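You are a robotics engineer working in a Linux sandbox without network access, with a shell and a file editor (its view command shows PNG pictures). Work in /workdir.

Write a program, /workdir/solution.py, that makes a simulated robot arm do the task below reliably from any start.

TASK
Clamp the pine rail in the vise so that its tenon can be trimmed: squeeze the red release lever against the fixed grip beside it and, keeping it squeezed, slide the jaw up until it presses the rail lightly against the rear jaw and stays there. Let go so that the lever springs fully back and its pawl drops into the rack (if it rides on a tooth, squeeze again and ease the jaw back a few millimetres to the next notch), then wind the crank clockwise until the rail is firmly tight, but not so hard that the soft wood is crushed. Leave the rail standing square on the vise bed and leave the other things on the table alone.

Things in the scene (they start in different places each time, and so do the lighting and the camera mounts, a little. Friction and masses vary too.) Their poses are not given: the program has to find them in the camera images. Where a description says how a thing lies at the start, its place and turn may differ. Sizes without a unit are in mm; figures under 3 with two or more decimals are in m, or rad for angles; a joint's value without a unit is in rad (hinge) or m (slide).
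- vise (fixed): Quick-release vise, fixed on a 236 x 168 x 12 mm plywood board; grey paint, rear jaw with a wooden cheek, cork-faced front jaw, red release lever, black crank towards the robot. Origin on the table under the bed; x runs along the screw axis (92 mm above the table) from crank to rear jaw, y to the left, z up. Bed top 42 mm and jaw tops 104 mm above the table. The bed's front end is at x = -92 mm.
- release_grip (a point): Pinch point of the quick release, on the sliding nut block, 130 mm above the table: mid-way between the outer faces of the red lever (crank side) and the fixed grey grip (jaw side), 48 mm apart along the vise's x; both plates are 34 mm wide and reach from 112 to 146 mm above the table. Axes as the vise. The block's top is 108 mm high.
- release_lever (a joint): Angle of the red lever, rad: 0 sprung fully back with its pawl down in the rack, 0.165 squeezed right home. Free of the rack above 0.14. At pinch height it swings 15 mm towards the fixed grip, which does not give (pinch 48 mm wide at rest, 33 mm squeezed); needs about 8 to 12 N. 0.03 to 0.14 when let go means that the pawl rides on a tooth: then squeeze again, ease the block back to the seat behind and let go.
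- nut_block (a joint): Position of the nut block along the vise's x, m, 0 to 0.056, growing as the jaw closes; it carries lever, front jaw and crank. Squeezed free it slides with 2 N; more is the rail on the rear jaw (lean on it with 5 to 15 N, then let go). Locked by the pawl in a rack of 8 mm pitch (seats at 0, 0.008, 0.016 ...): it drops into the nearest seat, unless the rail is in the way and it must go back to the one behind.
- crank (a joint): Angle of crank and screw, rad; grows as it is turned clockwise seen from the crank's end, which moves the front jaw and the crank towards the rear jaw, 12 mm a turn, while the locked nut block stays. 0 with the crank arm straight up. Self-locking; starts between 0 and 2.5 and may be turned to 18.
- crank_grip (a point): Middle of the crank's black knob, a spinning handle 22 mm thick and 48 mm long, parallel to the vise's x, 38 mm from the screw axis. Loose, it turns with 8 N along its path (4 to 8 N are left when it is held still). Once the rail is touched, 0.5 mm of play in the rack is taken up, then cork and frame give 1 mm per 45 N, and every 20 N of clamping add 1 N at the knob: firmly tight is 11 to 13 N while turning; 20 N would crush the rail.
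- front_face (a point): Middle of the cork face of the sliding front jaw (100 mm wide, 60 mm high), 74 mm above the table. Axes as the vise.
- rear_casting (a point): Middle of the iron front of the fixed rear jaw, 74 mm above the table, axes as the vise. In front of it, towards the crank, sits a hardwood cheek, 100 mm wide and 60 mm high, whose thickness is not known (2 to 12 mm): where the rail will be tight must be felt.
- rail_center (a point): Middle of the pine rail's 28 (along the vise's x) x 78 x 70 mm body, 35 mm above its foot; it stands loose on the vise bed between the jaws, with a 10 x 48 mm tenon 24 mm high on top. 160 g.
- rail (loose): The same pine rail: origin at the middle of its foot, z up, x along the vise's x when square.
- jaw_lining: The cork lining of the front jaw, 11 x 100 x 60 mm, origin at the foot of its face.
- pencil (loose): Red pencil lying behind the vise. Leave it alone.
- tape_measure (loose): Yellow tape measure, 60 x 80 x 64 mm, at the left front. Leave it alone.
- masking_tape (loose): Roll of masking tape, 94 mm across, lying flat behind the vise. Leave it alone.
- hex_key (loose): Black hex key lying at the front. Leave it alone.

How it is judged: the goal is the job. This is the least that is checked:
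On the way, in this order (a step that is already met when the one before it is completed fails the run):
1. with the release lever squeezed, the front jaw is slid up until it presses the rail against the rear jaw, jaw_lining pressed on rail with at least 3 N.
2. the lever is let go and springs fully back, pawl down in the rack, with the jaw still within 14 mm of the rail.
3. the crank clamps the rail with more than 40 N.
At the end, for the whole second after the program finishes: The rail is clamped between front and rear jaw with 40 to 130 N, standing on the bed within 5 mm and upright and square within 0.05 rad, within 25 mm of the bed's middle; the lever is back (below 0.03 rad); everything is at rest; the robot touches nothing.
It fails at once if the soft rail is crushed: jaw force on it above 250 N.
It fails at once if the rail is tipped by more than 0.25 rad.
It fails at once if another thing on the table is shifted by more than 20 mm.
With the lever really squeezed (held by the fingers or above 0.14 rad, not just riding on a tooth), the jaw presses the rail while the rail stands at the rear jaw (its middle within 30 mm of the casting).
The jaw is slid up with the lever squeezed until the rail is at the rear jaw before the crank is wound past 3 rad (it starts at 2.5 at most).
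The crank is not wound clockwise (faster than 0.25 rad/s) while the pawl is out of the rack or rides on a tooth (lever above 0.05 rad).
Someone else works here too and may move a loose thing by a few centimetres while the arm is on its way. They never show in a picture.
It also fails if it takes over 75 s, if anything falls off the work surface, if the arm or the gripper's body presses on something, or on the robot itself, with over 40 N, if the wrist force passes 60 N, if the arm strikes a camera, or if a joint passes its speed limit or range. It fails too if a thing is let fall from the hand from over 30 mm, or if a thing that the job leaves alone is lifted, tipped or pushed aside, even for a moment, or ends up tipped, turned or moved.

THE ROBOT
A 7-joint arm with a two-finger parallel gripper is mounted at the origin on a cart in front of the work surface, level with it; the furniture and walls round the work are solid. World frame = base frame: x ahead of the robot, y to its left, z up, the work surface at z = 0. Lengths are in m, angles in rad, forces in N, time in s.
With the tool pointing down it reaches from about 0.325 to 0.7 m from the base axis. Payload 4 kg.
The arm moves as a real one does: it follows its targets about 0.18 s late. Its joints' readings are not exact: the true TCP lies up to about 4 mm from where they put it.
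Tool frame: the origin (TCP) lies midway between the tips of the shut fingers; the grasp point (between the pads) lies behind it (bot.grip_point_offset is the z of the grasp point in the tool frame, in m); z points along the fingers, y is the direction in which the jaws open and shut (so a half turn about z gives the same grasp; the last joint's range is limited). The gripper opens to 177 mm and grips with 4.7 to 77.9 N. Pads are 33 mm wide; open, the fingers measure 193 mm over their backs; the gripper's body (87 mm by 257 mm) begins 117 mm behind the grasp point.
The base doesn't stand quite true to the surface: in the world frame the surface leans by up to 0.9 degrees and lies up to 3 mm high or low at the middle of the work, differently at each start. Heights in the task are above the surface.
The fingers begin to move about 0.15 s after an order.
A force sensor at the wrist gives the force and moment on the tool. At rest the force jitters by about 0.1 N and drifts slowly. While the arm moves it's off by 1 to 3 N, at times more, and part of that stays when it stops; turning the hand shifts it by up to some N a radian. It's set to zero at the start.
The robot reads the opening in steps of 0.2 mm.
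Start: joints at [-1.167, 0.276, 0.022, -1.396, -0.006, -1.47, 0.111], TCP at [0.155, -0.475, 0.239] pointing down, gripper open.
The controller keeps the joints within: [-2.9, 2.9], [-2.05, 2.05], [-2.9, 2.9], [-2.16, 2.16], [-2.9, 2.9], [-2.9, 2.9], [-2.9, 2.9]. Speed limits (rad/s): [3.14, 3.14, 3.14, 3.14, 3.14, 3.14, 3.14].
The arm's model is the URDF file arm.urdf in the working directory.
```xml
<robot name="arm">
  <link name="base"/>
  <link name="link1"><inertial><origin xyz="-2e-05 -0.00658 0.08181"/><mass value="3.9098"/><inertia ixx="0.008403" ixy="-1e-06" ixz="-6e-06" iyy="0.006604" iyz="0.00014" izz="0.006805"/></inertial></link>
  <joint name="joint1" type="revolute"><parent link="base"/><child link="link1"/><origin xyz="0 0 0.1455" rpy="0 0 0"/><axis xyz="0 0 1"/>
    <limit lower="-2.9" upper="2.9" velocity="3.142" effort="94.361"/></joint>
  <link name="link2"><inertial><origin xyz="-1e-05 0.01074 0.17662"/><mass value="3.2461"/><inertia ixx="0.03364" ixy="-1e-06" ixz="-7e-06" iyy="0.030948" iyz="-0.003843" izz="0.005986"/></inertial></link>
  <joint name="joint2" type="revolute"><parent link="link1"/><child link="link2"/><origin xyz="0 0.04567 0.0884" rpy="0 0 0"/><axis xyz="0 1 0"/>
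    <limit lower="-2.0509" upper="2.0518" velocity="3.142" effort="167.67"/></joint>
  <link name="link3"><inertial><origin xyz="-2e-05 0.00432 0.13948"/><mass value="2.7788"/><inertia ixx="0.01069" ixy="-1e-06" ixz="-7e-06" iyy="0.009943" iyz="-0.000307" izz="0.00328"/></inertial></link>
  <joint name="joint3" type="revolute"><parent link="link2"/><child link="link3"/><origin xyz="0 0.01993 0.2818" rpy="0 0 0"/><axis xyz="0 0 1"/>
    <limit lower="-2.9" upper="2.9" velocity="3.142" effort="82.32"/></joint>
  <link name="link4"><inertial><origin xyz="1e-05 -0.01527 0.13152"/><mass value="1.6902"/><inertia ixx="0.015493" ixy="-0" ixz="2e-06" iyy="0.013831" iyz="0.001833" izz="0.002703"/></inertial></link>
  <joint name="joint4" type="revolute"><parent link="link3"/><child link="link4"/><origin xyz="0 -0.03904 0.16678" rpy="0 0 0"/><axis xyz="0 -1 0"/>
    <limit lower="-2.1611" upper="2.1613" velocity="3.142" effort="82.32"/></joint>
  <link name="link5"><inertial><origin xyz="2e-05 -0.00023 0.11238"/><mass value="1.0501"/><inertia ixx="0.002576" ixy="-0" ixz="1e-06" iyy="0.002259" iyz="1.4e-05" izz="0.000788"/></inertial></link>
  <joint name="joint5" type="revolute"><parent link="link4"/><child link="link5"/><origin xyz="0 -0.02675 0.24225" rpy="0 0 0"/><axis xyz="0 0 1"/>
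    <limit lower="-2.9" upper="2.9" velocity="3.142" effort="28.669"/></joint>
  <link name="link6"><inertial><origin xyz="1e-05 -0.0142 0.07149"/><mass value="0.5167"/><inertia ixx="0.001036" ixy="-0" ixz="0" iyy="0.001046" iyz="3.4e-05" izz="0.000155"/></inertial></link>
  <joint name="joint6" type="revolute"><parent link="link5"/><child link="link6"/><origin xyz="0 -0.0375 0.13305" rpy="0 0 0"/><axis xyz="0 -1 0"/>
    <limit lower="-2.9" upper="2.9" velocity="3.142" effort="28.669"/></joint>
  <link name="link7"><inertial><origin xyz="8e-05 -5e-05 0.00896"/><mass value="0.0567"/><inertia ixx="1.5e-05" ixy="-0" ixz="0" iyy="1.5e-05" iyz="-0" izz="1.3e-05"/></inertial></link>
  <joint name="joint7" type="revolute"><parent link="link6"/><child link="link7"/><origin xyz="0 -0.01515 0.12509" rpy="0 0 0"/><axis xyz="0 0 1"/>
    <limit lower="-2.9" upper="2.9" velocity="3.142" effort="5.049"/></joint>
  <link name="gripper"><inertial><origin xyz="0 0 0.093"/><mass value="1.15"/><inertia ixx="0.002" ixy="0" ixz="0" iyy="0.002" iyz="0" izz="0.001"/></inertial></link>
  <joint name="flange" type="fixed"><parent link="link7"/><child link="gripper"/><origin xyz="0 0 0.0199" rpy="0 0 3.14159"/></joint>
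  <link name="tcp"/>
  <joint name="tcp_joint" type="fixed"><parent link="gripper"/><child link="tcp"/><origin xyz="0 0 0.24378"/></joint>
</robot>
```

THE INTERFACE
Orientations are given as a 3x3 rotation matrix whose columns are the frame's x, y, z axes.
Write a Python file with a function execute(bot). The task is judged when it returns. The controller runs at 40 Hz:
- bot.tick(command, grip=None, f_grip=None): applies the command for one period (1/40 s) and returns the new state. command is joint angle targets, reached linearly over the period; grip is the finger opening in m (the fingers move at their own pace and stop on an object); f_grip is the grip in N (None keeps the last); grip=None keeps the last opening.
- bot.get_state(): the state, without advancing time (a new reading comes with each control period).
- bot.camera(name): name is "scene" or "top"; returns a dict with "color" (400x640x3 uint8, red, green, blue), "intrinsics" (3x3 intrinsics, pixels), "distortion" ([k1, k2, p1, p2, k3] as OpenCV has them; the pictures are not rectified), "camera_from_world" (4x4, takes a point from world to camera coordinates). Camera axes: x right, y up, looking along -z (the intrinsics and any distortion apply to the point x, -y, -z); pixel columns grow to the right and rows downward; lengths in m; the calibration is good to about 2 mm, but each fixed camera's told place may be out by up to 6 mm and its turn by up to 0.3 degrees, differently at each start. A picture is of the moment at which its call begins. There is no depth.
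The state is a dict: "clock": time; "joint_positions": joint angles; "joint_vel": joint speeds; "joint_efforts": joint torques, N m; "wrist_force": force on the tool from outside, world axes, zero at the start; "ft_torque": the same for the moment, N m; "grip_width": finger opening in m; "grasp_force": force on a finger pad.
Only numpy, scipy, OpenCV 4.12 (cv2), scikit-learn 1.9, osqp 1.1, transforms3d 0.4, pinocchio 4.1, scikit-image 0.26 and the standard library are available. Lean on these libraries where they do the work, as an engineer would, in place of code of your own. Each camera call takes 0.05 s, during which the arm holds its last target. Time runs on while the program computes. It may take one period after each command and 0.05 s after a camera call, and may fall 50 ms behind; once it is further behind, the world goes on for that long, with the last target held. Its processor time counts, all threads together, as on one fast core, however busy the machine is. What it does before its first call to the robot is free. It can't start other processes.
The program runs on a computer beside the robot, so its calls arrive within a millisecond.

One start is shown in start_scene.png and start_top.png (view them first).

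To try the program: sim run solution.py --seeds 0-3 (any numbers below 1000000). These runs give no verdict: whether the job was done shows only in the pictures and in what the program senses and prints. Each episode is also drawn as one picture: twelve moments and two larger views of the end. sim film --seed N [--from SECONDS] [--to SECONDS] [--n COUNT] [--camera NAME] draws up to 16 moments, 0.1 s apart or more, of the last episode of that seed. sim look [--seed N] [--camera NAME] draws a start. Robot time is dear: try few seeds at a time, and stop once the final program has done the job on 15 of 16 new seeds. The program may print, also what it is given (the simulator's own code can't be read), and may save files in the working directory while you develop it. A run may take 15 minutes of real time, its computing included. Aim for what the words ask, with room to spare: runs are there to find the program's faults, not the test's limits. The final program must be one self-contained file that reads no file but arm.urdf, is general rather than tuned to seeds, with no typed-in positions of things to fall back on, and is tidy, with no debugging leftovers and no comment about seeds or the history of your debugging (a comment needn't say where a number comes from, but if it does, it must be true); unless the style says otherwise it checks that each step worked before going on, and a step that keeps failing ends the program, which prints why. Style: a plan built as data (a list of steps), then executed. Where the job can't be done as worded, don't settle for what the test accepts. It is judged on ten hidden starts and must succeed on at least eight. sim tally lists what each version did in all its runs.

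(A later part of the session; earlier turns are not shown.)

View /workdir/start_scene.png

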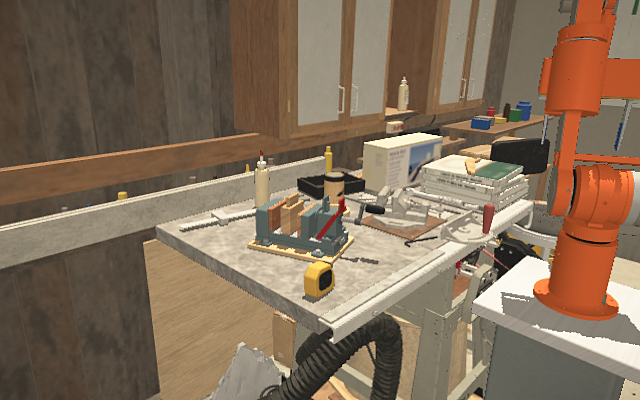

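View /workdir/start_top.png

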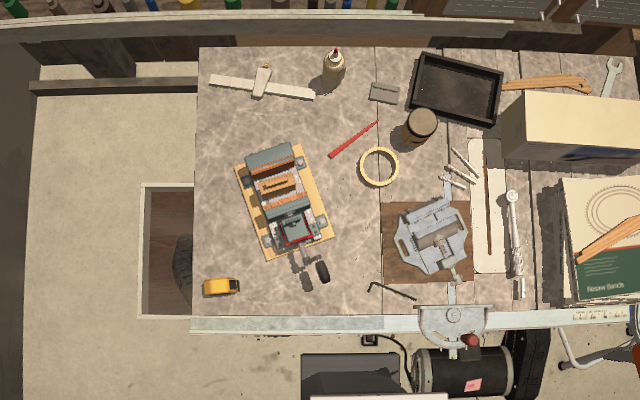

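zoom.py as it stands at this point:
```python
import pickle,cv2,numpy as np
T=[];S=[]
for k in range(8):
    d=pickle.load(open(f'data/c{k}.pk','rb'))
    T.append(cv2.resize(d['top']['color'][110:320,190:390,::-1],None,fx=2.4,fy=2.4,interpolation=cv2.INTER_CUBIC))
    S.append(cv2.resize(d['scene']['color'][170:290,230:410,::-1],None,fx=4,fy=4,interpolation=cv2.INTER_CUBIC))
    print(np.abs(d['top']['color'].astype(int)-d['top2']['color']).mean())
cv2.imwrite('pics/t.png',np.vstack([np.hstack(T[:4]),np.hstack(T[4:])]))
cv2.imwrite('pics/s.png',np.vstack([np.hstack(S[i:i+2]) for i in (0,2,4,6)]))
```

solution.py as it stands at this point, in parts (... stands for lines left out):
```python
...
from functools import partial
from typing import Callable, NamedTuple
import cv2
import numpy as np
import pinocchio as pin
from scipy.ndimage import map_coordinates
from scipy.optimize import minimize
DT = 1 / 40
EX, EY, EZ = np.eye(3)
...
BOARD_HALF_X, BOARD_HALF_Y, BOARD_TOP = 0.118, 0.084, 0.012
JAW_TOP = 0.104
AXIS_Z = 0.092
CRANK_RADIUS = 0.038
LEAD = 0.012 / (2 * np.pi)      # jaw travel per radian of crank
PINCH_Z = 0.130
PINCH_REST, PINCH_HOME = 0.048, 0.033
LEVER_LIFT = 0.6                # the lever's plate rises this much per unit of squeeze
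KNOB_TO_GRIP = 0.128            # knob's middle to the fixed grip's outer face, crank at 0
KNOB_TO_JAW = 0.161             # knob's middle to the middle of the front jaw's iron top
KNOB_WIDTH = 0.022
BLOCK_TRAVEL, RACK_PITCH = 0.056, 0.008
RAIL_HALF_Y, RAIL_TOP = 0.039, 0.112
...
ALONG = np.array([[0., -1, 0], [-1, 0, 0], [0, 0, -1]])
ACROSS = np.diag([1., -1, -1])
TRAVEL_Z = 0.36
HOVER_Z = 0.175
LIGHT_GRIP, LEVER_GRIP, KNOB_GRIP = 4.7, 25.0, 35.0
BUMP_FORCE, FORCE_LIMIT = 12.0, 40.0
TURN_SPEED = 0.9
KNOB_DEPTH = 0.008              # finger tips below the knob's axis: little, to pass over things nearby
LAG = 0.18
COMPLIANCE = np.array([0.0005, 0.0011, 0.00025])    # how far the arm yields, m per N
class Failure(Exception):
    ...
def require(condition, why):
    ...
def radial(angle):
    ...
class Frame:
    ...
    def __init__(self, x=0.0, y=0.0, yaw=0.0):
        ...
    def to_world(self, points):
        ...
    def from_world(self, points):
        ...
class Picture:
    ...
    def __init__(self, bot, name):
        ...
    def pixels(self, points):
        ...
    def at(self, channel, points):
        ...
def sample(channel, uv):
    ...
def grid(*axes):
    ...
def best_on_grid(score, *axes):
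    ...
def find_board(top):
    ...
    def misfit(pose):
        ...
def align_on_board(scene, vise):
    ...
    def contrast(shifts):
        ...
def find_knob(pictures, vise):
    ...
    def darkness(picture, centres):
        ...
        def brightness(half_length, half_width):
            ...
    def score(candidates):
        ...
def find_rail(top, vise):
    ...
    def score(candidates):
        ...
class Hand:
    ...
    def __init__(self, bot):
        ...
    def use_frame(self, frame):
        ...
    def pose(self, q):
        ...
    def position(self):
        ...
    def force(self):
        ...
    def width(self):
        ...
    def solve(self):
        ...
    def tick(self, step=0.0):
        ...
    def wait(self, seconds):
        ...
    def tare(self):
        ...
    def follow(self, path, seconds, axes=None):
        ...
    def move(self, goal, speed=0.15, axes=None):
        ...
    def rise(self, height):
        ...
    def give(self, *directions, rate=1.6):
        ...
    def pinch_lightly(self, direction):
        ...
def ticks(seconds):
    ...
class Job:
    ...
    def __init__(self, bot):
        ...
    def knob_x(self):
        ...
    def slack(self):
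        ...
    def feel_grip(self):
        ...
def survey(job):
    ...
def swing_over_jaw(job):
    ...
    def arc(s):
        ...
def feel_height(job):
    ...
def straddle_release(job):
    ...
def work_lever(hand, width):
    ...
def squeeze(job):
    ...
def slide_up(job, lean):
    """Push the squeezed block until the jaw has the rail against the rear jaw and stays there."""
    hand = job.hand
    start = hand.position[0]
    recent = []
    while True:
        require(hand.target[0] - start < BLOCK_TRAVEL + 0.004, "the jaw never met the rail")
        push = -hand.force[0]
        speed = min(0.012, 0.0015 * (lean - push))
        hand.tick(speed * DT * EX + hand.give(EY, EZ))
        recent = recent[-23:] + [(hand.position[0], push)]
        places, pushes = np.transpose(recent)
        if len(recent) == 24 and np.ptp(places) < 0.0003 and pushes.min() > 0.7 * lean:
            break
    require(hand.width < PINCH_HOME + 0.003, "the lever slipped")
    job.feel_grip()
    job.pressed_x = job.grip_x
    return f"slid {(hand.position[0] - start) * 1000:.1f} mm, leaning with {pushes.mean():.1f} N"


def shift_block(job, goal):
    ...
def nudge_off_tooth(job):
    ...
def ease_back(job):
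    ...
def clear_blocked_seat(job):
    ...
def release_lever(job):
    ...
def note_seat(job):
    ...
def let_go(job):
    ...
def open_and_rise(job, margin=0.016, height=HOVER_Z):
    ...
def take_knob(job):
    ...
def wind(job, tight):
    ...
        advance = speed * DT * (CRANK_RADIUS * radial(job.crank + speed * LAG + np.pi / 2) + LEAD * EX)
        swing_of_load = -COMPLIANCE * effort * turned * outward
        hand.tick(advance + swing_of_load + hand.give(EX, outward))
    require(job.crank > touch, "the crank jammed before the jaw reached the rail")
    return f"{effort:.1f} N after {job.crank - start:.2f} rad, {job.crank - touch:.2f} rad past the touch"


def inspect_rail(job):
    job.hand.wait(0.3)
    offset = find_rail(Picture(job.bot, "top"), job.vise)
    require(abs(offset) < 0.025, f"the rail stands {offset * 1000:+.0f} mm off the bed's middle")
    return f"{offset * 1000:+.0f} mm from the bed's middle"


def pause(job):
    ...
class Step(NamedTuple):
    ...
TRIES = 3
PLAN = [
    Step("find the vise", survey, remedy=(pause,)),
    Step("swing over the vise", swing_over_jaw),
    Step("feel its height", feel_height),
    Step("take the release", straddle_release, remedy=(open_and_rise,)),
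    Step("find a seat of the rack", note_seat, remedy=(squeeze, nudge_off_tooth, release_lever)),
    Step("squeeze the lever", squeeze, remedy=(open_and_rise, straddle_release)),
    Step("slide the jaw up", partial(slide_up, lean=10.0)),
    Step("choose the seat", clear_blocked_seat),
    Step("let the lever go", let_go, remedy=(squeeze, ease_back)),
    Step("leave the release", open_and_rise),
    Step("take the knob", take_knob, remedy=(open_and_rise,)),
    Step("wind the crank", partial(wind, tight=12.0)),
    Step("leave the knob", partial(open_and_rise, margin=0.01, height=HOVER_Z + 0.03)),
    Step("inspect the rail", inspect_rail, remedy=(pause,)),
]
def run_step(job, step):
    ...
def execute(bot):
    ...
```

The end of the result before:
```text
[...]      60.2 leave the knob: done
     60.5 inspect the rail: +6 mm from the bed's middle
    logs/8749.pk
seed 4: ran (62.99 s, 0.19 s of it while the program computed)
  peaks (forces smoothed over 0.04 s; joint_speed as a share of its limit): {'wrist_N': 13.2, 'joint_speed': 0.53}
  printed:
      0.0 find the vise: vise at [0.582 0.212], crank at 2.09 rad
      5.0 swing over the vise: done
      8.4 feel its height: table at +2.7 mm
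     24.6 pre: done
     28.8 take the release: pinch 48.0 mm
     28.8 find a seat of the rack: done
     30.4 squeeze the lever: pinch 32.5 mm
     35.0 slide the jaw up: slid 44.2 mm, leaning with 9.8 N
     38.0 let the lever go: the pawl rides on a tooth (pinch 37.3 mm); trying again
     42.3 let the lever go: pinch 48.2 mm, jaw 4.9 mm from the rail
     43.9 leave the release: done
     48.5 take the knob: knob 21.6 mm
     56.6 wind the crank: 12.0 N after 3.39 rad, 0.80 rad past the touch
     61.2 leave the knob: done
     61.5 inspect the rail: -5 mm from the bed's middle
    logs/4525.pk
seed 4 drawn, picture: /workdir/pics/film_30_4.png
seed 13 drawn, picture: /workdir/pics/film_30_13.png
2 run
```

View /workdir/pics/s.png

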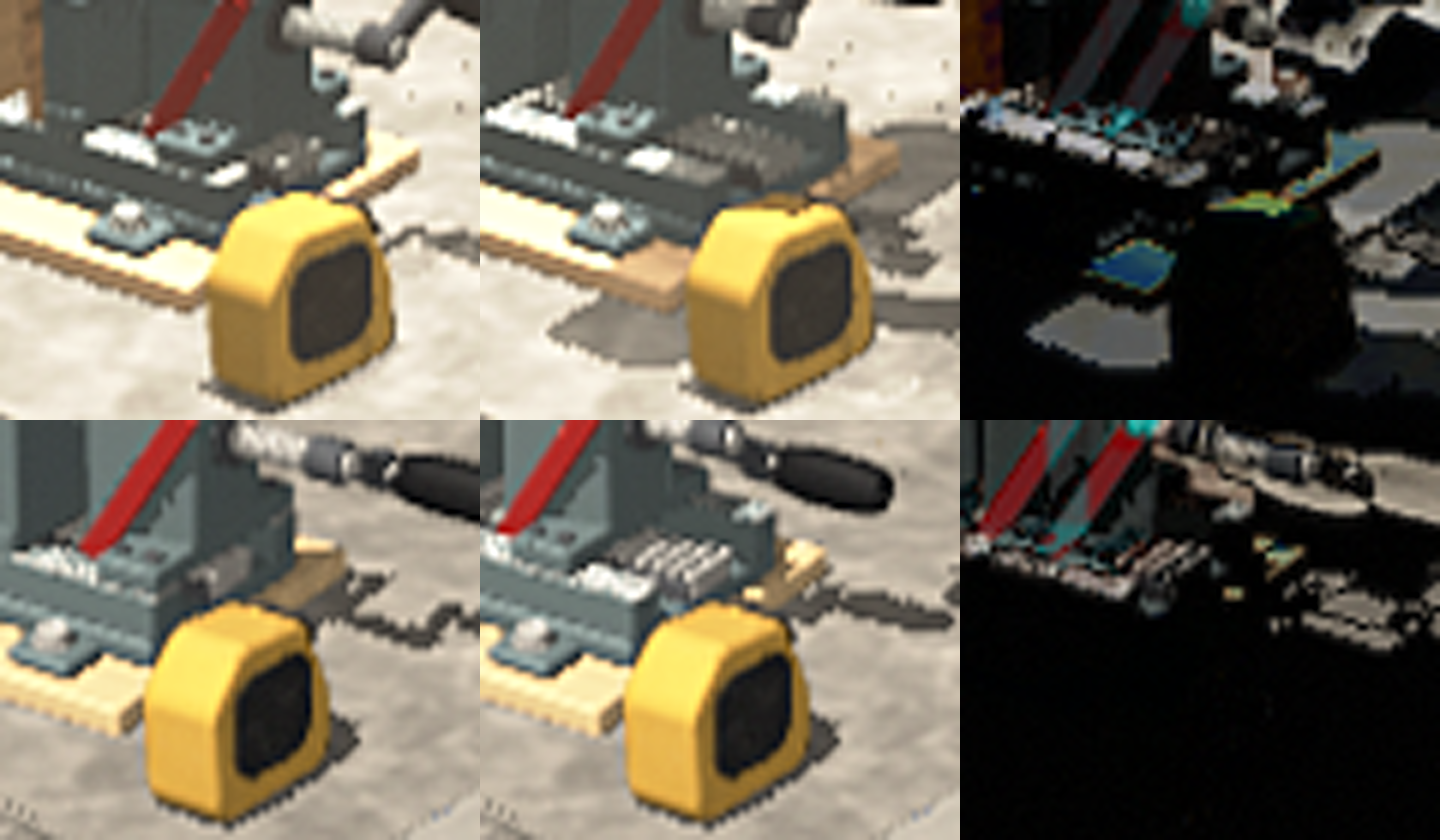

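```bash
cd /workdir; python - <<'E'
import glob,pickle,numpy as np
for f in glob.glob('logs/*')+glob.glob('old3/*'):
    L,T,I=pickle.load(open(f,'rb'));tt=[float(x.split()[0]) for x in T if 'wind the' in x][-1]
    P=np.array([l['pm'] for l in L if l['clock']>tt+.3 and l['grasp_force']>30]);F=np.array([l['F'] for l in L if l['clock']>tt+.3])
    print(f,'knob moved while unloading mm',((P[-1]-P[0])*1e3).round(1),'last F',F[-1].round(1),'vel',abs(L[-1]['joint_vel']).max().round(3))
s=open('solution.py').read()
def rep(a,b):
    global s
    assert s.count(a)==1,a
    s=s.replace(a,b)
rep('''    while True:
        require(hand.target[0] - start''','''    for _ in ticks(12):
        require(hand.target[0] - start''')
rep('''            break
    require(hand.width < PINCH_HOME''','''            break
    else:
        raise Failure("the jaw does not come to rest on the rail")
    require(hand.width < PINCH_HOME''')
rep('''def inspect_rail(job):
    job.hand.wait(0.3)''','''def inspect_rail(job):
    job.hand.wait(0.6)''')
rep("BLOCK_TRAVEL + 0.004","BLOCK_TRAVEL + 0.008")
open('solution.py','w').write(s)
E
sed -n '1,45p;325,600p' solution.py; sim run solution.py --seeds 100-107
```

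```text
logs/4525.pk knob moved while unloading mm [ 0.1 -0.8 -0.9] last F [-0.1 -0.7 -0.2] vel 0.016
logs/8749.pk knob moved while unloading mm [-0.1 -1.1 -0.6] last F [-0.2 -0.  -0.1] vel 0.015
old3/5149.pk knob moved while unloading mm [-0.1 -0.4  0.7] last F [-0.2  0.2 -0.5] vel 0.016
old3/1254.pk knob moved while unloading mm [-0.2  0.1  1. ] last F [ 0.6 -0.3 -0. ] vel 0.021
old3/a5149.pk knob moved while unloading mm [-0.  -0.7 -1.2] last F [-0.2  0.2 -0.1] vel 0.016
"""Clamp the pine rail in the quick-release vise.

The cameras give the vise's pose and the crank's angle; everything finer is felt.
Positions and forces are in the vise's axes, from the middle of its board on the table,
in m, N and rad. The job itself is the list PLAN at the end of the file.
"""
from functools import partial
from typing import Callable, NamedTuple

import cv2
import numpy as np
import pinocchio as pin
from scipy.ndimage import map_coordinates
from scipy.optimize import minimize

DT = 1 / 40
EX, EY, EZ = np.eye(3)

# The vise
BOARD_HALF_X, BOARD_HALF_Y, BOARD_TOP = 0.118, 0.084, 0.012
JAW_TOP = 0.104
AXIS_Z = 0.092
CRANK_RADIUS = 0.038
LEAD = 0.012 / (2 * np.pi)      # jaw travel per radian of crank
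PINCH_Z = 0.130
PINCH_REST, PINCH_HOME = 0.048, 0.033
LEVER_LIFT = 0.6                # the lever's plate rises this much per unit of squeeze
KNOB_TO_GRIP = 0.128            # knob's middle to the fixed grip's outer face, crank at 0
KNOB_TO_JAW = 0.161             # knob's middle to the middle of the front jaw's iron top
KNOB_WIDTH = 0.022
BLOCK_TRAVEL, RACK_PITCH = 0.056, 0.008
RAIL_HALF_Y, RAIL_TOP = 0.039, 0.112

# The hand: its axes in the vise's when the fingers open along the screw, and across it
ALONG = np.array([[0., -1, 0], [-1, 0, 0], [0, 0, -1]])
ACROSS = np.diag([1., -1, -1])
TRAVEL_Z = 0.36
HOVER_Z = 0.175
LIGHT_GRIP, LEVER_GRIP, KNOB_GRIP = 4.7, 25.0, 35.0
BUMP_FORCE, FORCE_LIMIT = 12.0, 40.0
TURN_SPEED = 0.9
KNOB_DEPTH = 0.008              # finger tips below the knob's axis: little, to pass over things nearby
LAG = 0.18
COMPLIANCE = np.array([0.0005, 0.0011, 0.00025])    # how far the arm yields, m per N

    """What the steps share: the hand and what is known of the vise so far."""

    def __init__(self, bot):
        self.bot = bot
        self.hand = Hand(bot)
        self.vise = None
        self.crank = None       # crank angle
        self.grip_x = None      # outer face of the fixed grip
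        self.seat_x = None      # grip_x with the pawl in a seat of the rack
        self.pressed_x = None   # grip_x with the jaw pressing the rail
        self.table_z = 0.0      # the table's height as the arm feels it

    @property
    def knob_x(self):
        return self.grip_x - KNOB_TO_GRIP + LEAD * self.crank

    @property
    def slack(self):
        """How far the last seat before the rail lies behind the pressed position."""
        return (self.pressed_x - self.seat_x) % RACK_PITCH

    def feel_grip(self):
        """With a finger on the fixed grip, note where it is."""
        self.grip_x = self.hand.position[0] + self.hand.width / 2


def survey(job):
    top, scene = Picture(job.bot, "top"), Picture(job.bot, "scene")
    job.vise = find_board(top)
    align_on_board(scene, job.vise)
    knob_x, job.crank = find_knob([top, scene], job.vise)
    job.grip_x = knob_x + KNOB_TO_GRIP - LEAD * job.crank
    job.hand.use_frame(job.vise)
    return f"vise at {job.vise.origin[:2].round(3)}, crank at {job.crank:.2f} rad"


def swing_over_jaw(job):
    """Rise clear of the clutter and swing round the base to above the front jaw."""
    hand = job.hand
    hand.grip = 0.0
    hand.rise(TRAVEL_Z)
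    above = np.array([job.knob_x + KNOB_TO_JAW, 0, TRAVEL_Z])
    start, goal = (complex(*job.vise.to_world(p)[:2]) for p in (hand.target, above))

    def arc(s):
        point = start * (goal / start) ** s
        return job.vise.from_world(np.array([point.real, point.imag, TRAVEL_Z]))

    hand.follow(arc, 3.0, ALONG)
    hand.move([*above[:2], HOVER_Z], speed=0.2)


def feel_height(job):
    """Touch the top of the front jaw with the shut fingers."""
    hand = job.hand
    hand.move([*hand.target[:2], JAW_TOP + 0.012], speed=0.08)
    hand.tare()
    while hand.force[2] < 4.0:
        require(hand.target[2] > JAW_TOP - 0.014, "the jaw's top is not where it was seen")
        hand.tick(-0.008 * DT * EZ)
    job.table_z = hand.position[2] - JAW_TOP
    hand.target = hand.position + 0.001 * EZ
    hand.wait(0.2)
    hand.rise(HOVER_Z)
    return f"table at {job.table_z * 1000:+.1f} mm"


def straddle_release(job):
    hand = job.hand
    hand.grip = PINCH_REST + 0.034
    x = job.grip_x - PINCH_REST / 2
    hand.move([x, 0, HOVER_Z], speed=0.1)
    hand.wait(0.2)
    hand.move([x, 0, job.table_z + PINCH_Z + job.bot.grip_point_offset + 0.002], speed=0.06)
    hand.tare()
    width = hand.pinch_lightly(EX)
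    require(PINCH_HOME - 0.002 < width < PINCH_REST + 0.003, "the lever and grip are not between the fingers")
    job.feel_grip()
    return f"pinch {width * 1000:.1f} mm"


def work_lever(hand, width):
    """Bring the fingers to a width, one staying at the fixed grip and one following the lever's arc."""
    hand.grip = hand.width
    hand.wait(0.15)
    hand.grip_force = LEVER_GRIP
    count = len(ticks(max(abs(width - hand.grip) / 0.018, 0.2)))
    change = (width - hand.grip) / count
    for _ in range(count):
        hand.grip += change
        hand.tick(-change * (EX / 2 + LEVER_LIFT * EZ) + hand.give(EX))


def squeeze(job):
    hand = job.hand
    work_lever(hand, PINCH_HOME)
    hand.grip = PINCH_HOME - 0.01
    for _ in ticks(0.6):
        hand.tick(hand.give(EX, EZ))
    require(abs(hand.width - PINCH_HOME) < 0.003, f"the lever is not home (pinch {hand.width * 1000:.1f} mm)")
    job.feel_grip()
    return f"pinch {hand.width * 1000:.1f} mm"


def slide_up(job, lean):
    """Push the squeezed block until the jaw has the rail against the rear jaw and stays there."""
    hand = job.hand
    start = hand.position[0]
    recent = []
    for _ in ticks(12):
        require(hand.target[0] - start < BLOCK_TRAVEL + 0.008, "the jaw never met the rail")
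        push = -hand.force[0]
        speed = min(0.012, 0.0015 * (lean - push))
        hand.tick(speed * DT * EX + hand.give(EY, EZ))
        recent = recent[-23:] + [(hand.position[0], push)]
        places, pushes = np.transpose(recent)
        if len(recent) == 24 and np.ptp(places) < 0.0003 and pushes.min() > 0.7 * lean:
            break
    else:
        raise Failure("the jaw does not come to rest on the rail")
    require(hand.width < PINCH_HOME + 0.003, "the lever slipped")
    job.feel_grip()
    job.pressed_x = job.grip_x
    return f"slid {(hand.position[0] - start) * 1000:.1f} mm, leaning with {pushes.mean():.1f} N"


def shift_block(job, goal):
    """Bring the squeezed block's grip to a place along the screw."""
    hand = job.hand
    for _ in ticks(4):
        job.feel_grip()
        error = goal - job.grip_x
        if abs(error) < 0.0007:
            hand.wait(0.2)
            return
        speed = np.sign(error) * np.clip(2.0 * abs(error), 0.003, 0.008)
        hand.tick(speed * DT * EX + hand.give(EY, EZ))
    raise Failure("the block does not slide")


def nudge_off_tooth(job):
    shift_block(job, job.grip_x + RACK_PITCH / 3)


def ease_back(job):
    shift_block(job, job.pressed_x - job.slack)


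def clear_blocked_seat(job):
    """If the nearest seat lies beyond the rail, the pawl would ride or wedge the jaw in: take the one behind."""
    if job.slack < RACK_PITCH / 2 - 0.0005:
        return "the nearest seat is free"
    ease_back(job)
    return f"eased back {job.slack * 1000:.1f} mm"


def release_lever(job):
    """Let the lever spring back, then gauge it with a pinch too light to move it."""
    hand = job.hand
    work_lever(hand, PINCH_REST)
    hand.grip = PINCH_REST + 0.012
    hand.wait(0.6)
    hand.pinch_lightly(EX)
    job.feel_grip()


def note_seat(job):
    width = job.hand.width
    require(width > PINCH_REST - 0.0015, f"the pawl rides on a tooth (pinch {width * 1000:.1f} mm)")
    job.seat_x = job.grip_x


def let_go(job):
    release_lever(job)
    note_seat(job)
    gap = job.pressed_x - job.grip_x
    require(gap < RACK_PITCH + 0.003, "the jaw fell back too far from the rail")
    return f"pinch {job.hand.width * 1000:.1f} mm, jaw {gap * 1000:.1f} mm from the rail"


def open_and_rise(job, margin=0.016, height=HOVER_Z):
    """Take the load off the fingers so that the arm does not spring, open them gently and lift them clear."""
    hand = job.hand
    for _ in ticks(3.5):
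        if np.linalg.norm(hand.force) < 1.5:
            break
        hand.tick(hand.give(EX, EY, EZ, rate=1.2))
    opening = hand.width + margin
    hand.grip = hand.width
    for _ in ticks(margin / 0.02 + 0.3):
        hand.grip = min(hand.grip + 0.02 * DT, opening)
        hand.tick(hand.give(EX, EY, EZ))
    require(hand.width > opening - 0.003, "the fingers do not open")
    hand.rise(height)


def take_knob(job):
    hand = job.hand
    hand.grip = KNOB_WIDTH + 0.036
    knob = CRANK_RADIUS * radial(job.crank) + [job.knob_x + 0.002, 0, job.table_z + AXIS_Z - KNOB_DEPTH]
    hand.move([*knob[:2], HOVER_Z], axes=ACROSS)
    hand.move(knob, speed=0.08)
    hand.tare()
    width = hand.pinch_lightly(EY)
    require(abs(width - KNOB_WIDTH) < 0.004, "the knob is not between the fingers")
    hand.grip, hand.grip_force = 0.0, KNOB_GRIP
    for _ in ticks(0.5):
        hand.tick(hand.give(EY))
    return f"knob {hand.width * 1000:.1f} mm"


def wind(job, tight):
    """Carry the knob round, giving way to any force across its path, until it takes the tight force."""
    hand = job.hand
    start = job.crank
    touch = start + (job.pressed_x - job.grip_x) / LEAD
    centre = hand.position - CRANK_RADIUS * radial(start)
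    speed, effort, efforts = 0.0, 0.0, []
    while effort < tight:
        require(job.crank < touch + 2.2, "the crank does not tighten")
        require(abs(hand.width - KNOB_WIDTH) < 0.004, "the knob slipped from the fingers")
        arm = hand.position - centre
        turned = np.arctan2(arm @ radial(job.crank + np.pi / 2), arm @ radial(job.crank))
        job.crank += turned
        outward, onward = radial(job.crank), radial(job.crank + np.pi / 2)
        efforts = efforts[-9:] + [-hand.force @ onward]
        effort = np.mean(efforts)
        speed += np.clip((0.6 if job.crank < touch - 0.3 else 0.35) - speed, -DT, DT)
        advance = speed * DT * (CRANK_RADIUS * radial(job.crank + speed * LAG + np.pi / 2) + LEAD * EX)
        swing_of_load = -COMPLIANCE * effort * turned * outward
        hand.tick(advance + swing_of_load + hand.give(EX, outward))
    require(job.crank > touch, "the crank jammed before the jaw reached the rail")
    return f"{effort:.1f} N after {job.crank - start:.2f} rad, {job.crank - touch:.2f} rad past the touch"


def inspect_rail(job):
    job.hand.wait(0.6)
    offset = find_rail(Picture(job.bot, "top"), job.vise)
    require(abs(offset) < 0.025, f"the rail stands {offset * 1000:+.0f} mm off the bed's middle")
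    return f"{offset * 1000:+.0f} mm from the bed's middle"


def pause(job):
    job.hand.wait(0.3)


class Step(NamedTuple):
    name: str
    action: Callable    # raises Failure if it did not work
    remedy: tuple = ()  # what to do before trying again; with none, a failure is final


TRIES = 3
PLAN = [
    Step("find the vise", survey, remedy=(pause,)),
    Step("swing over the vise", swing_over_jaw),
    Step("feel its height", feel_height),
    Step("take the release", straddle_release, remedy=(open_and_rise,)),
    Step("find a seat of the rack", note_seat, remedy=(squeeze, nudge_off_tooth, release_lever)),
    Step("squeeze the lever", squeeze, remedy=(open_and_rise, straddle_release)),
    Step("slide the jaw up", partial(slide_up, lean=10.0)),
    Step("choose the seat", clear_blocked_seat),
    Step("let the lever go", let_go, remedy=(squeeze, ease_back)),
    Step("leave the release", open_and_rise),
    Step("take the knob", take_knob, remedy=(open_and_rise,)),
    Step("wind the crank", partial(wind, tight=12.0)),
    Step("leave the knob", partial(open_and_rise, margin=0.01, height=HOVER_Z + 0.03)),
    Step("inspect the rail", inspect_rail, remedy=(pause,)),
]


def run_step(job, step):
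    for tries_left in reversed(range(TRIES if step.remedy else 1)):
        try:
            print(f"{step.name}: {step.action(job) or 'done'}")
            return
seed 100: ran (48.43 s, 0.21 s of it while the program computed)
  peaks (forces smoothed over 0.04 s; joint_speed as a share of its limit): {'wrist_N': 13.06, 'joint_speed': 0.52}
  printed:
    find the vise: vise at [0.645 0.146], crank at 0.20 rad
    swing over the vise: done
    feel its height: table at -1.4 mm
    take the release: pinch 48.0 mm
    find a seat of the rack: done
    squeeze the lever: pinch 32.4 mm
    slide the jaw up: slid 51.0 mm, leaning with 9.9 N
    choose the seat: eased back 3.6 mm
    let the lever go: pinch 48.2 mm, jaw 3.4 mm from the rail
    leave the release: done
    take the knob: knob 21.6 mm
    wind the crank: 12.1 N after 2.98 rad, 1.21 rad past the touch
    leave the knob: done
    inspect the rail: +0 mm from the bed's middle
seed 101: ran (41.5 s, 0.2 s of it while the program computed)
  peaks (forces smoothed over 0.04 s; joint_speed as a share of its limit): {'wrist_N': 12.42, 'joint_speed': 0.53}
  printed:
    find the vise: vise at [0.598 0.203], crank at 1.44 rad
    swing over the vise: done
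    feel its height: table at -3.2 mm
    take the release: pinch 48.3 mm
    find a seat of the rack: done
    squeeze the lever: pinch 31.9 mm
    slide the jaw up: slid 33.1 mm, leaning with 9.6 N
    choose the seat: the nearest seat is free
    let the lever go: pinch 48.2 mm, jaw 1.9 mm from the rail
    leave the release: done
    take the knob: knob 21.6 mm
    wind the crank: 12.0 N after 1.69 rad, 0.72 rad past the touch
    leave the knob: done
    inspect the rail: -5 mm from the bed's middle
seed 102: ran (41.79 s, 0.22 s of it while the program computed)
  peaks (forces smoothed over 0.04 s; joint_speed as a share of its limit): {'wrist_N': 13.37, 'joint_speed': 0.51}
  printed:
    find the vise: vise at [0.585 0.222], crank at 2.28 rad
    swing over the vise: done
    feel its height: table at -2.1 mm
    take the release: pinch 48.0 mm
    find a seat of the rack: done
    squeeze the lever: pinch 32.1 mm
    slide the jaw up: slid 34.2 mm, leaning with 9.6 N
    choose the seat: the nearest seat is free
    let the lever go: pinch 48.0 mm, jaw 2.1 mm from the rail
    leave the release: done
    take the knob: knob 21.6 mm
    wind the crank: 12.0 N after 1.79 rad, 0.70 rad past the touch
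    leave the knob: done
    inspect the rail: -1 mm from the bed's middle
seed 103: ran (47.46 s, 0.21 s of it while the program computed)
  peaks (forces smoothed over 0.04 s; joint_speed as a share of its limit): {'wrist_N': 16.6, 'joint_speed': 0.5}
  printed:
    find the vise: vise at [0.599 0.259], crank at 0.84 rad
    swing over the vise: done
    feel its height: table at -3.3 mm
    take the release: pinch 48.2 mm
    find a seat of the rack: done
    squeeze the lever: pinch 31.9 mm
    slide the jaw up: slid 46.6 mm, leaning with 9.6 N
    choose the seat: eased back 6.3 mm
    let the lever go: pinch 48.2 mm, jaw 6.3 mm from the rail
    leave the release: done
    take the knob: knob 21.6 mm
    wind the crank: 12.1 N after 4.19 rad, 0.88 rad past the touch
    leave the knob: done
    inspect the rail: +3 mm from the bed's middle
seed 104: ran (41.66 s, 0.16 s of it while the program computed)
  peaks (forces smoothed over 0.04 s; joint_speed as a share of its limit): {'wrist_N': 12.77, 'joint_speed': 0.49}
  printed:
    find the vise: vise at [0.583 0.263], crank at 0.53 rad
    swing over the vise: done
    feel its height: table at -0.3 mm
    take the release: pinch 48.0 mm
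    find a seat of the rack: done
    squeeze the lever: pinch 32.4 mm
    slide the jaw up: slid 33.7 mm, leaning with 10.2 N
    choose the seat: the nearest seat is free
    let the lever go: pinch 48.0 mm, jaw 1.9 mm from the rail
    leave the release: done
    take the knob: knob 21.6 mm
    wind the crank: 12.0 N after 1.86 rad, 0.85 rad past the touch
    leave the knob: done
    inspect the rail: +3 mm from the bed's middle
seed 105: ran (42.49 s, 0.17 s of it while the program computed)
  peaks (forces smoothed over 0.04 s; joint_speed as a share of its limit): {'wrist_N': 12.62, 'joint_speed': 0.51}
  printed:
    find the vise: vise at [0.587 0.246], crank at 0.77 rad
    swing over the vise: done
    feel its height: table at +2.4 mm
    take the release: pinch 48.0 mm
    find a seat of the rack: done
    squeeze the lever: pinch 32.2 mm
    slide the jaw up: slid 48.5 mm, leaning with 10.2 N
    choose the seat: the nearest seat is free
    let the lever go: pinch 48.0 mm, jaw 1.0 mm from the rail
    leave the release: done
    take the knob: knob 21.6 mm
    wind the crank: 12.0 N after 1.49 rad, 0.95 rad past the touch
    leave the knob: done
    inspect the rail: -6 mm from the bed's middle
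seed 106: ran (4.74 s, 0.19 s of it while the program computed)
  peaks (forces smoothed over 0.04 s; joint_speed as a share of its limit): {'wrist_N': 2.59, 'joint_speed': 0.37}
  printed:
    find the vise: vise at [0.628 0.276], crank at 0.04 rad
    Stopped, could not swing over the vise: the arm cannot follow its path
seed 107: ran (42.42 s, 0.19 s of it while the program computed)
  peaks (forces smoothed over 0.04 s; joint_speed as a share of its limit): {'wrist_N': 13.99, 'joint_speed': 0.51}
  printed:
    find the vise: vise at [0.586 0.286], crank at 1.19 rad
    swing over the vise: done
    feel its height: table at -1.4 mm
    take the release: pinch 48.0 mm
    find a seat of the rack: done
    squeeze the lever: pinch 32.4 mm
    slide the jaw up: slid 37.2 mm, leaning with 10.0 N
    choose the seat: eased back 5.0 mm
    let the lever go: pinch 48.2 mm, jaw 4.4 mm from the rail
    leave the release: done
    take the knob: knob 21.6 mm
    wind the crank: 12.0 N after 3.39 rad, 1.06 rad past the touch
    leave the knob: done
    inspect the rail: -6 mm from the bed's middle
seed 100 drawn, picture: /workdir/pics/film_38_100.png
seed 101 drawn, picture: /workdir/pics/film_38_101.png
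seed 102 drawn, picture: /workdir/pics/film_38_102.png
seed 103 drawn, picture: /workdir/pics/film_38_103.png
seed 104 drawn, picture: /workdir/pics/film_38_104.png
seed 105 drawn, picture: /workdir/pics/film_38_105.png
seed 106 drawn, picture: /workdir/pics/film_38_106.png
seed 107 drawn, picture: /workdir/pics/film_38_107.png
8 run
```

```bash
cd /workdir; python - <<'E'
s=open('solution.py').read()
a=s.index("def swing_over_jaw");b=s.index("def feel_height")
s=s[:a]+'''def swing_over_jaw(job):
    """Rise clear of the clutter, swing round the base, and reach out and down to above the front jaw."""
    hand = job.hand
    hand.grip = 0.0
    hand.rise(TRAVEL_Z)
    above = np.array([job.knob_x + KNOB_TO_JAW, 0, HOVER_Z])
    start, goal = job.vise.to_world([hand.target, above])
    swing = np.arctan2(goal[1], goal[0]) - np.arctan2(start[1], start[0])
    hand.follow(lambda s: job.vise.from_world(pin.exp3(s * swing * EZ) @ start), 3.0, ALONG)
    hand.move(above)


'''+s[b:]
open('solution.py','w').write(s)
E
cat > reach.py <<'E'
import numpy as np,itertools,solution as S
class Bot:
    grip_point_offset=-.0115
    def __init__(s): s.q=np.array([-1.167,0.276,0.022,-1.396,-0.006,-1.47,0.111]);s.v=0;s.Q=[]
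    def get_state(s): return dict(joint_positions=s.q,wrist_force=np.zeros(3),grip_width=.05)
    def tick(s,q,**k): s.v=max(s.v,abs(q-s.q).max()*40);s.q=q.copy();s.Q.append(q);return s.get_state()
for x,y,yaw in itertools.product((.53,.6,.68),(.1,.34),(-.15,.55)):
    b=Bot();j=S.Job(b);h=j.hand;j.vise=S.Frame(x,y,yaw);h.use_frame(j.vise);j.crank=1;j.grip_x=-.06
    try:
        S.swing_over_jaw(j);h.move([-.025,0,.09]);h.rise(.175);h.move([-.09,0,.175]);h.rise(.12);h.move([-.02,0,.13]);h.rise(.175)
        h.move([-.16,0,.175],axes=S.ACROSS)
        for a in np.arange(0,7,.8):h.move([-.16,0,.084]+.038*S.radial(a))
        h.rise(.205);r='ok'
    except S.Failure as e: r=f'{e} {h.target.round(3)}'
    Q=np.array(b.Q);print(x,y,yaw,r,round(b.v,2),'j4',Q[:,3].min().round(2),Q[:,3].max().round(2),'j7',abs(Q[:,6]).max().round(2))
E
python reach.py
```

```text
0.53 0.1 -0.15 ok 1.52 j4 -2.06 -1.05 j7 2.09
0.53 0.1 0.55 ok 1.8 j4 -2.05 -1.05 j7 1.35
0.53 0.34 -0.15 ok 1.49 j4 -1.74 -1.05 j7 2.51
0.53 0.34 0.55 ok 1.62 j4 -1.83 -1.05 j7 1.77
0.6 0.1 -0.15 ok 1.52 j4 -1.88 -1.05 j7 2.05
0.6 0.1 0.55 ok 1.76 j4 -1.87 -1.05 j7 1.33
0.6 0.34 -0.15 ok 1.45 j4 -1.57 -0.88 j7 2.43
0.6 0.34 0.55 ok 1.62 j4 -1.65 -0.9 j7 1.71
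0.68 0.1 -0.15 ok 1.52 j4 -1.65 -0.91 j7 2.03
0.68 0.1 0.55 ok 1.72 j4 -1.63 -0.91 j7 1.31
0.68 0.34 -0.15 ok 1.48 j4 -1.4 -0.36 j7 2.37
0.68 0.34 0.55 ok 1.63 j4 -1.41 -0.41 j7 1.65
```

```bash
cd /workdir; f(){ grep -v -E 'done$|drawn|printed|take the|squeeze the lever: pinch|feel its'; }; sim run solution.py --seeds 106 | f; sim run solution.py --seeds 200-207 | tee r1.txt | f
```

```text
seed 106: ran (46.52 s, 0.19 s of it while the program computed)
  peaks (forces smoothed over 0.04 s; joint_speed as a share of its limit): {'wrist_N': 12.92, 'joint_speed': 0.48}
    find the vise: vise at [0.628 0.276], crank at 0.04 rad
    slide the jaw up: slid 43.5 mm, leaning with 9.7 N
    choose the seat: eased back 3.8 mm
    let the lever go: pinch 48.2 mm, jaw 3.8 mm from the rail
    wind the crank: 12.0 N after 2.91 rad, 0.90 rad past the touch
    inspect the rail: -7 mm from the bed's middle
1 run
seed 200: ran (41.93 s, 0.18 s of it while the program computed)
  peaks (forces smoothed over 0.04 s; joint_speed as a share of its limit): {'wrist_N': 12.69, 'joint_speed': 0.5}
    find the vise: vise at [0.578 0.291], crank at 1.35 rad
    slide the jaw up: slid 42.2 mm, leaning with 9.4 N
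    choose the seat: the nearest seat is free
    let the lever go: pinch 48.2 mm, jaw 1.9 mm from the rail
    wind the crank: 12.0 N after 1.97 rad, 0.95 rad past the touch
    inspect the rail: +0 mm from the bed's middle
seed 201: ran (45.98 s, 0.16 s of it while the program computed)
  peaks (forces smoothed over 0.04 s; joint_speed as a share of its limit): {'wrist_N': 12.64, 'joint_speed': 0.49}
    find the vise: vise at [0.617 0.232], crank at 0.16 rad
    slide the jaw up: slid 38.2 mm, leaning with 10.0 N
    choose the seat: eased back 5.8 mm
    let the lever go: pinch 48.0 mm, jaw 5.6 mm from the rail
    wind the crank: 12.0 N after 3.89 rad, 0.95 rad past the touch
    inspect the rail: -5 mm from the bed's middle
seed 202: ran (48.74 s, 0.17 s of it while the program computed)
  peaks (forces smoothed over 0.04 s; joint_speed as a share of its limit): {'wrist_N': 14.91, 'joint_speed': 0.5}
    find the vise: vise at [0.618 0.234], crank at 2.26 rad
    slide the jaw up: slid 36.8 mm, leaning with 9.7 N
    choose the seat: eased back 5.1 mm
    let the lever go: pinch 48.0 mm, jaw 5.0 mm from the rail
    wind the crank: 12.1 N after 3.78 rad, 1.14 rad past the touch
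    inspect the rail: +2 mm from the bed's middle
seed 203: ran (44.66 s, 0.21 s of it while the program computed)
  peaks (forces smoothed over 0.04 s; joint_speed as a share of its limit): {'wrist_N': 15.51, 'joint_speed': 0.53}
    find the vise: vise at [0.575 0.214], crank at 2.28 rad
    slide the jaw up: slid 35.5 mm, leaning with 9.7 N
    choose the seat: eased back 3.6 mm
    let the lever go: pinch 48.2 mm, jaw 3.8 mm from the rail
    wind the crank: 12.1 N after 2.84 rad, 0.83 rad past the touch
    inspect the rail: +4 mm from the bed's middle
seed 204: ran (45.29 s, 0.17 s of it while the program computed)
  peaks (forces smoothed over 0.04 s; joint_speed as a share of its limit): {'wrist_N': 19.07, 'joint_speed': 0.51}
    find the vise: vise at [0.61  0.198], crank at 0.52 rad
    slide the jaw up: slid 52.9 mm, leaning with 9.7 N
    choose the seat: eased back 4.5 mm
    let the lever go: pinch 48.0 mm, jaw 5.2 mm from the rail
    wind the crank: 12.0 N after 3.40 rad, 0.69 rad past the touch
    inspect the rail: -6 mm from the bed's middle
seed 205: ran (46.74 s, 0.19 s of it while the program computed)
  peaks (forces smoothed over 0.04 s; joint_speed as a share of its limit): {'wrist_N': 14.0, 'joint_speed': 0.49}
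    find the vise: vise at [0.608 0.2  ], crank at 0.09 rad
    slide the jaw up: slid 54.0 mm, leaning with 9.7 N
    choose the seat: eased back 5.6 mm
    let the lever go: pinch 48.0 mm, jaw 6.2 mm from the rail
    wind the crank: 12.0 N after 3.94 rad, 0.71 rad past the touch
    inspect the rail: +0 mm from the bed's middle
seed 206: ran (47.99 s, 0.17 s of it while the program computed)
  peaks (forces smoothed over 0.04 s; joint_speed as a share of its limit): {'wrist_N': 13.8, 'joint_speed': 0.52}
    find the vise: vise at [0.588 0.186], crank at 0.51 rad
    slide the jaw up: slid 29.2 mm, leaning with 9.9 N
    choose the seat: eased back 5.6 mm
    let the lever go: pinch 48.2 mm, jaw 5.6 mm from the rail
    wind the crank: 12.0 N after 3.71 rad, 0.79 rad past the touch
    inspect the rail: -2 mm from the bed's middle
seed 207: ran (39.29 s, 0.17 s of it while the program computed)
  peaks (forces smoothed over 0.04 s; joint_speed as a share of its limit): {'wrist_N': 13.0, 'joint_speed': 0.51}
    find the vise: vise at [0.579 0.254], crank at 1.83 rad
    slide the jaw up: slid 27.1 mm, leaning with 10.4 N
    choose the seat: the nearest seat is free
    let the lever go: pinch 48.2 mm, jaw 2.6 mm from the rail
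    wind the crank: 12.0 N after 2.35 rad, 0.98 rad past the touch
    inspect the rail: +1 mm from the bed's middle
8 run
```

```bash
cd /workdir; f(){ grep -v -E 'done$|drawn|printed|take the|squeeze the lever: pinch|feel its'; }; sim run solution.py --seeds 208-215 | tee r2.txt | f; grep -h -E 'trying|Stopped' r1.txt r2.txt; grep -h drawn r1.txt r2.txt | head -20; sim tally
```

```text
seed 208: ran (40.58 s, 0.17 s of it while the program computed)
  peaks (forces smoothed over 0.04 s; joint_speed as a share of its limit): {'wrist_N': 13.54, 'joint_speed': 0.52}
    find the vise: vise at [0.568 0.243], crank at 2.28 rad
    slide the jaw up: slid 42.6 mm, leaning with 9.8 N
    choose the seat: the nearest seat is free
    let the lever go: pinch 48.0 mm, jaw 2.8 mm from the rail
    wind the crank: 12.1 N after 2.16 rad, 0.70 rad past the touch
    inspect the rail: +3 mm from the bed's middle
seed 209: ran (46.16 s, 0.18 s of it while the program computed)
  peaks (forces smoothed over 0.04 s; joint_speed as a share of its limit): {'wrist_N': 14.04, 'joint_speed': 0.51}
    find the vise: vise at [0.6   0.211], crank at 0.54 rad
    slide the jaw up: slid 44.4 mm, leaning with 9.8 N
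    choose the seat: eased back 5.0 mm
    let the lever go: pinch 48.2 mm, jaw 4.9 mm from the rail
    wind the crank: 12.0 N after 3.44 rad, 0.86 rad past the touch
    inspect the rail: -6 mm from the bed's middle
seed 210: ran (39.94 s, 0.19 s of it while the program computed)
  peaks (forces smoothed over 0.04 s; joint_speed as a share of its limit): {'wrist_N': 13.03, 'joint_speed': 0.54}
    find the vise: vise at [0.576 0.173], crank at 1.69 rad
    slide the jaw up: slid 32.7 mm, leaning with 9.8 N
    choose the seat: the nearest seat is free
    let the lever go: pinch 48.0 mm, jaw 1.1 mm from the rail
    wind the crank: 12.0 N after 1.45 rad, 0.87 rad past the touch
    inspect the rail: +3 mm from the bed's middle
seed 211: ran (42.88 s, 0.21 s of it while the program computed)
  peaks (forces smoothed over 0.04 s; joint_speed as a share of its limit): {'wrist_N': 13.49, 'joint_speed': 0.5}
    find the vise: vise at [0.63 0.28], crank at 1.85 rad
    slide the jaw up: slid 26.1 mm, leaning with 10.4 N
    choose the seat: the nearest seat is free
    let the lever go: pinch 48.0 mm, jaw 2.5 mm from the rail
    wind the crank: 12.0 N after 2.13 rad, 0.83 rad past the touch
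    inspect the rail: -2 mm from the bed's middle
seed 212: ran (39.69 s, 0.19 s of it while the program computed)
  peaks (forces smoothed over 0.04 s; joint_speed as a share of its limit): {'wrist_N': 16.52, 'joint_speed': 0.5}
    find the vise: vise at [0.571 0.287], crank at 2.24 rad
    slide the jaw up: slid 27.3 mm, leaning with 9.6 N
    choose the seat: the nearest seat is free
    let the lever go: pinch 48.2 mm, jaw 3.0 mm from the rail
    wind the crank: 12.0 N after 2.51 rad, 0.96 rad past the touch
    inspect the rail: +1 mm from the bed's middle
seed 213: ran (48.18 s, 0.16 s of it while the program computed)
  peaks (forces smoothed over 0.04 s; joint_speed as a share of its limit): {'wrist_N': 13.12, 'joint_speed': 0.52}
    find the vise: vise at [0.584 0.201], crank at 0.79 rad
    slide the jaw up: slid 36.7 mm, leaning with 9.5 N
    choose the seat: eased back 5.6 mm
    let the lever go: pinch 48.2 mm, jaw 5.0 mm from the rail
    wind the crank: 12.0 N after 3.56 rad, 0.92 rad past the touch
    inspect the rail: +4 mm from the bed's middle
seed 214: ran (45.62 s, 0.17 s of it while the program computed)
  peaks (forces smoothed over 0.04 s; joint_speed as a share of its limit): {'wrist_N': 13.22, 'joint_speed': 0.54}
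    find the vise: vise at [0.582 0.191], crank at 1.45 rad
    slide the jaw up: slid 30.0 mm, leaning with 9.8 N
    choose the seat: eased back 6.3 mm
    let the lever go: pinch 48.2 mm, jaw 6.3 mm from the rail
    wind the crank: 12.0 N after 3.85 rad, 0.55 rad past the touch
    inspect the rail: +7 mm from the bed's middle
seed 215: ran (39.88 s, 0.2 s of it while the program computed)
  peaks (forces smoothed over 0.04 s; joint_speed as a share of its limit): {'wrist_N': 13.45, 'joint_speed': 0.53}
    find the vise: vise at [0.587 0.22 ], crank at 1.27 rad
    slide the jaw up: slid 34.5 mm, leaning with 10.0 N
    choose the seat: the nearest seat is free
    let the lever go: pinch 48.2 mm, jaw 2.5 mm from the rail
    wind the crank: 12.0 N after 2.33 rad, 1.02 rad past the touch
    inspect the rail: +0 mm from the bed's middle
8 run
seed 200 drawn, picture: /workdir/pics/film_47_200.png
seed 201 drawn, picture: /workdir/pics/film_47_201.png
seed 202 drawn, picture: /workdir/pics/film_47_202.png
seed 203 drawn, picture: /workdir/pics/film_47_203.png
seed 204 drawn, picture: /workdir/pics/film_47_204.png
seed 205 drawn, picture: /workdir/pics/film_47_205.png
seed 206 drawn, picture: /workdir/pics/film_47_206.png
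seed 207 drawn, picture: /workdir/pics/film_47_207.png
seed 208 drawn, picture: /workdir/pics/film_55_208.png
seed 209 drawn, picture: /workdir/pics/film_55_209.png
seed 210 drawn, picture: /workdir/pics/film_55_210.png
seed 211 drawn, picture: /workdir/pics/film_55_211.png
seed 212 drawn, picture: /workdir/pics/film_55_212.png
seed 213 drawn, picture: /workdir/pics/film_55_213.png
seed 214 drawn, picture: /workdir/pics/film_55_214.png
seed 215 drawn, picture: /workdir/pics/film_55_215.png
versions 1-1: 8 runs
version 2, air.py: 1 runs, on seeds 0; peak wrist force 2 N, highest fall 0 mm, largest shift of a thing to be left alone 0 mm
version 3, dev.py: 1 runs, on seeds 0; peak wrist force 18 N, highest fall 0 mm, largest shift of a thing to be left alone 0 mm
version 4, dev.py: 1 runs, on seeds 0; peak wrist force 17 N, highest fall 0 mm, largest shift of a thing to be left alone 0 mm
version 5, dev.py: 4 runs, on seeds 1-4; peak wrist force 21 N, highest fall 0 mm, largest shift of a thing to be left alone 10 mm
version 6, dev.py: 4 runs, on seeds 1,5-7; peak wrist force 20 N, highest fall 0 mm, largest shift of a thing to be left alone 0 mm
version 7, dev.py: 4 runs, on seeds 10-13; peak wrist force 17 N, highest fall 0 mm, largest shift of a thing to be left alone 0 mm
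version 8, dev.py: 2 runs, on seeds 6,10; peak wrist force 14 N, highest fall 0 mm, largest shift of a thing to be left alone 0 mm
version 9, dev.py: 1 runs, on seeds 2; peak wrist force 15 N, highest fall 0 mm, largest shift of a thing to be left alone 0 mm
version 10, dev_long.py: 2 runs, on seeds 2,7; peak wrist force 15 N, highest fall 0 mm, largest shift of a thing to be left alone 0 mm
version 11, dev_ride.py: 2 runs, on seeds 4,13; peak wrist force 17 N, highest fall 0 mm, largest shift of a thing to be left alone 0 mm
version 12, solution.py: 8 runs, on seeds 100-107; peak wrist force 17 N, highest fall 0 mm, largest shift of a thing to be left alone 0 mm
version 13, solution.py as it stands: 17 runs, on seeds 106,200-215; peak wrist force 19 N, highest fall 0 mm, largest shift of a thing to be left alone 0 mm
```

```bash
cd /workdir; python - <<'E'
import cv2,glob,numpy as np
fs=sorted(glob.glob('pics/film_47_2*')+glob.glob('pics/film_55_2*'),key=lambda f:f[-7:]);T=[]
for f in fs:
    im=cv2.imread(f);a=cv2.resize(im[830:970,215:365],(225,210),interpolation=cv2.INTER_CUBIC);b=cv2.resize(im[860:1000,805:965],(240,210),interpolation=cv2.INTER_CUBIC)
    x=cv2.convertScaleAbs(np.hstack([a,b]),alpha=1.6);cv2.putText(x,f[-7:-4],(3,15),0,.5,(0,255,255));T.append(x)
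cv2.imwrite('pics/t.png',np.vstack([np.hstack(T[i:i+4]) for i in range(0,16,4)]))
E
grep -n -i -E 'seed|debug|pickle|open\(' solution.py; wc -l solution.py
```

View /workdir/pics/t.png

```text
612 solution.py
```

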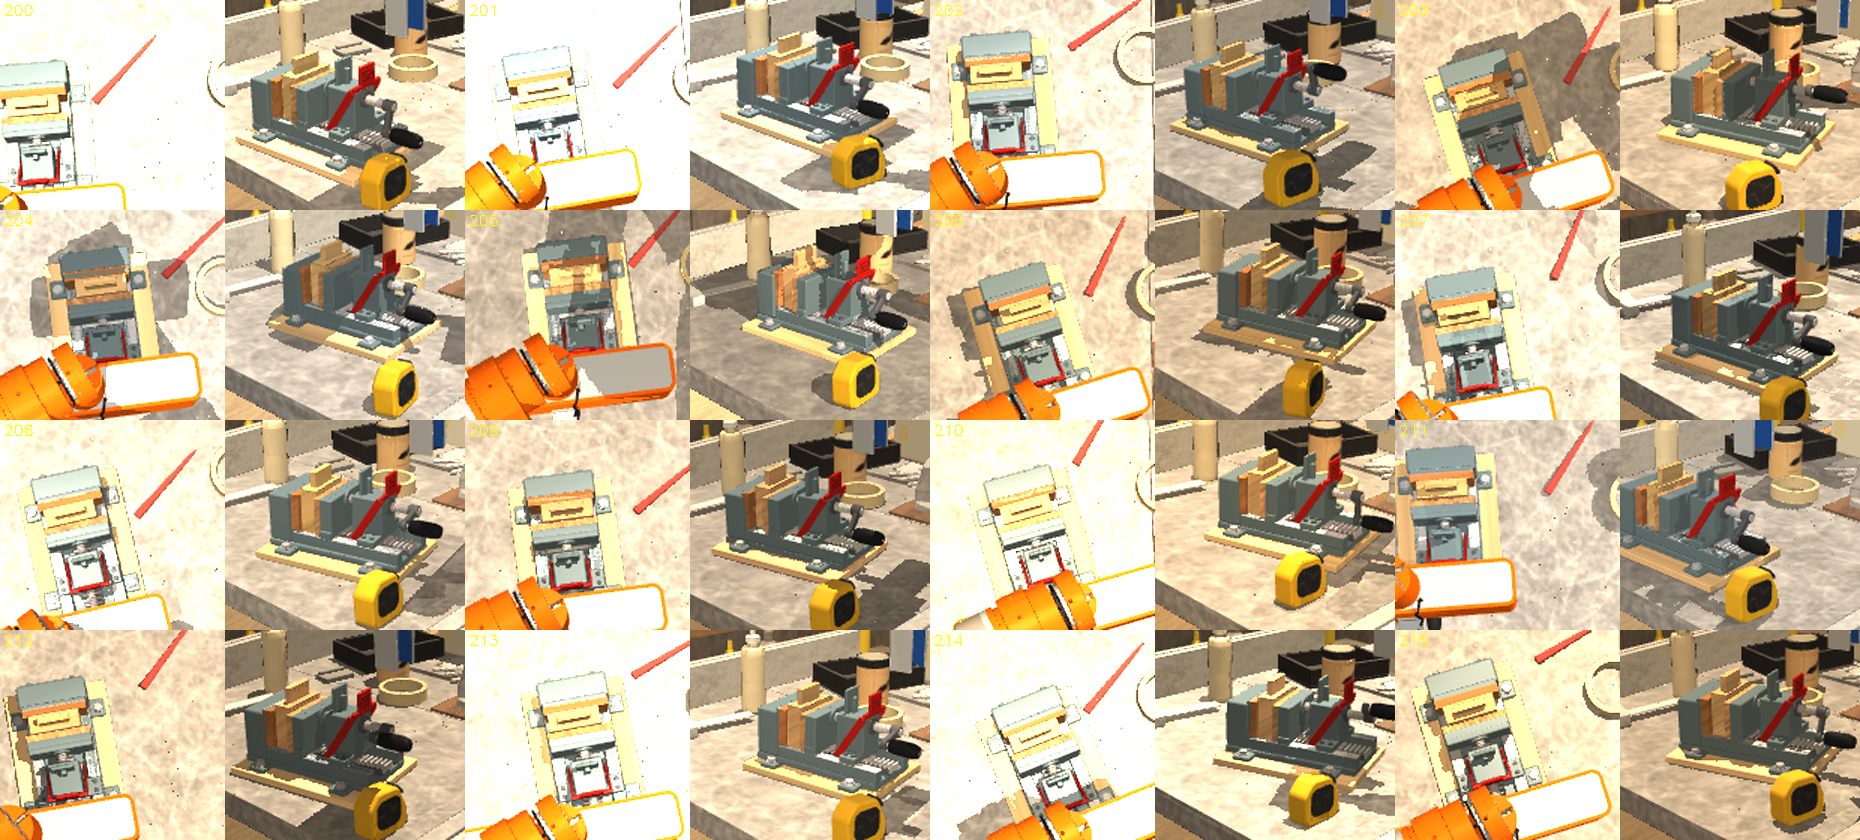

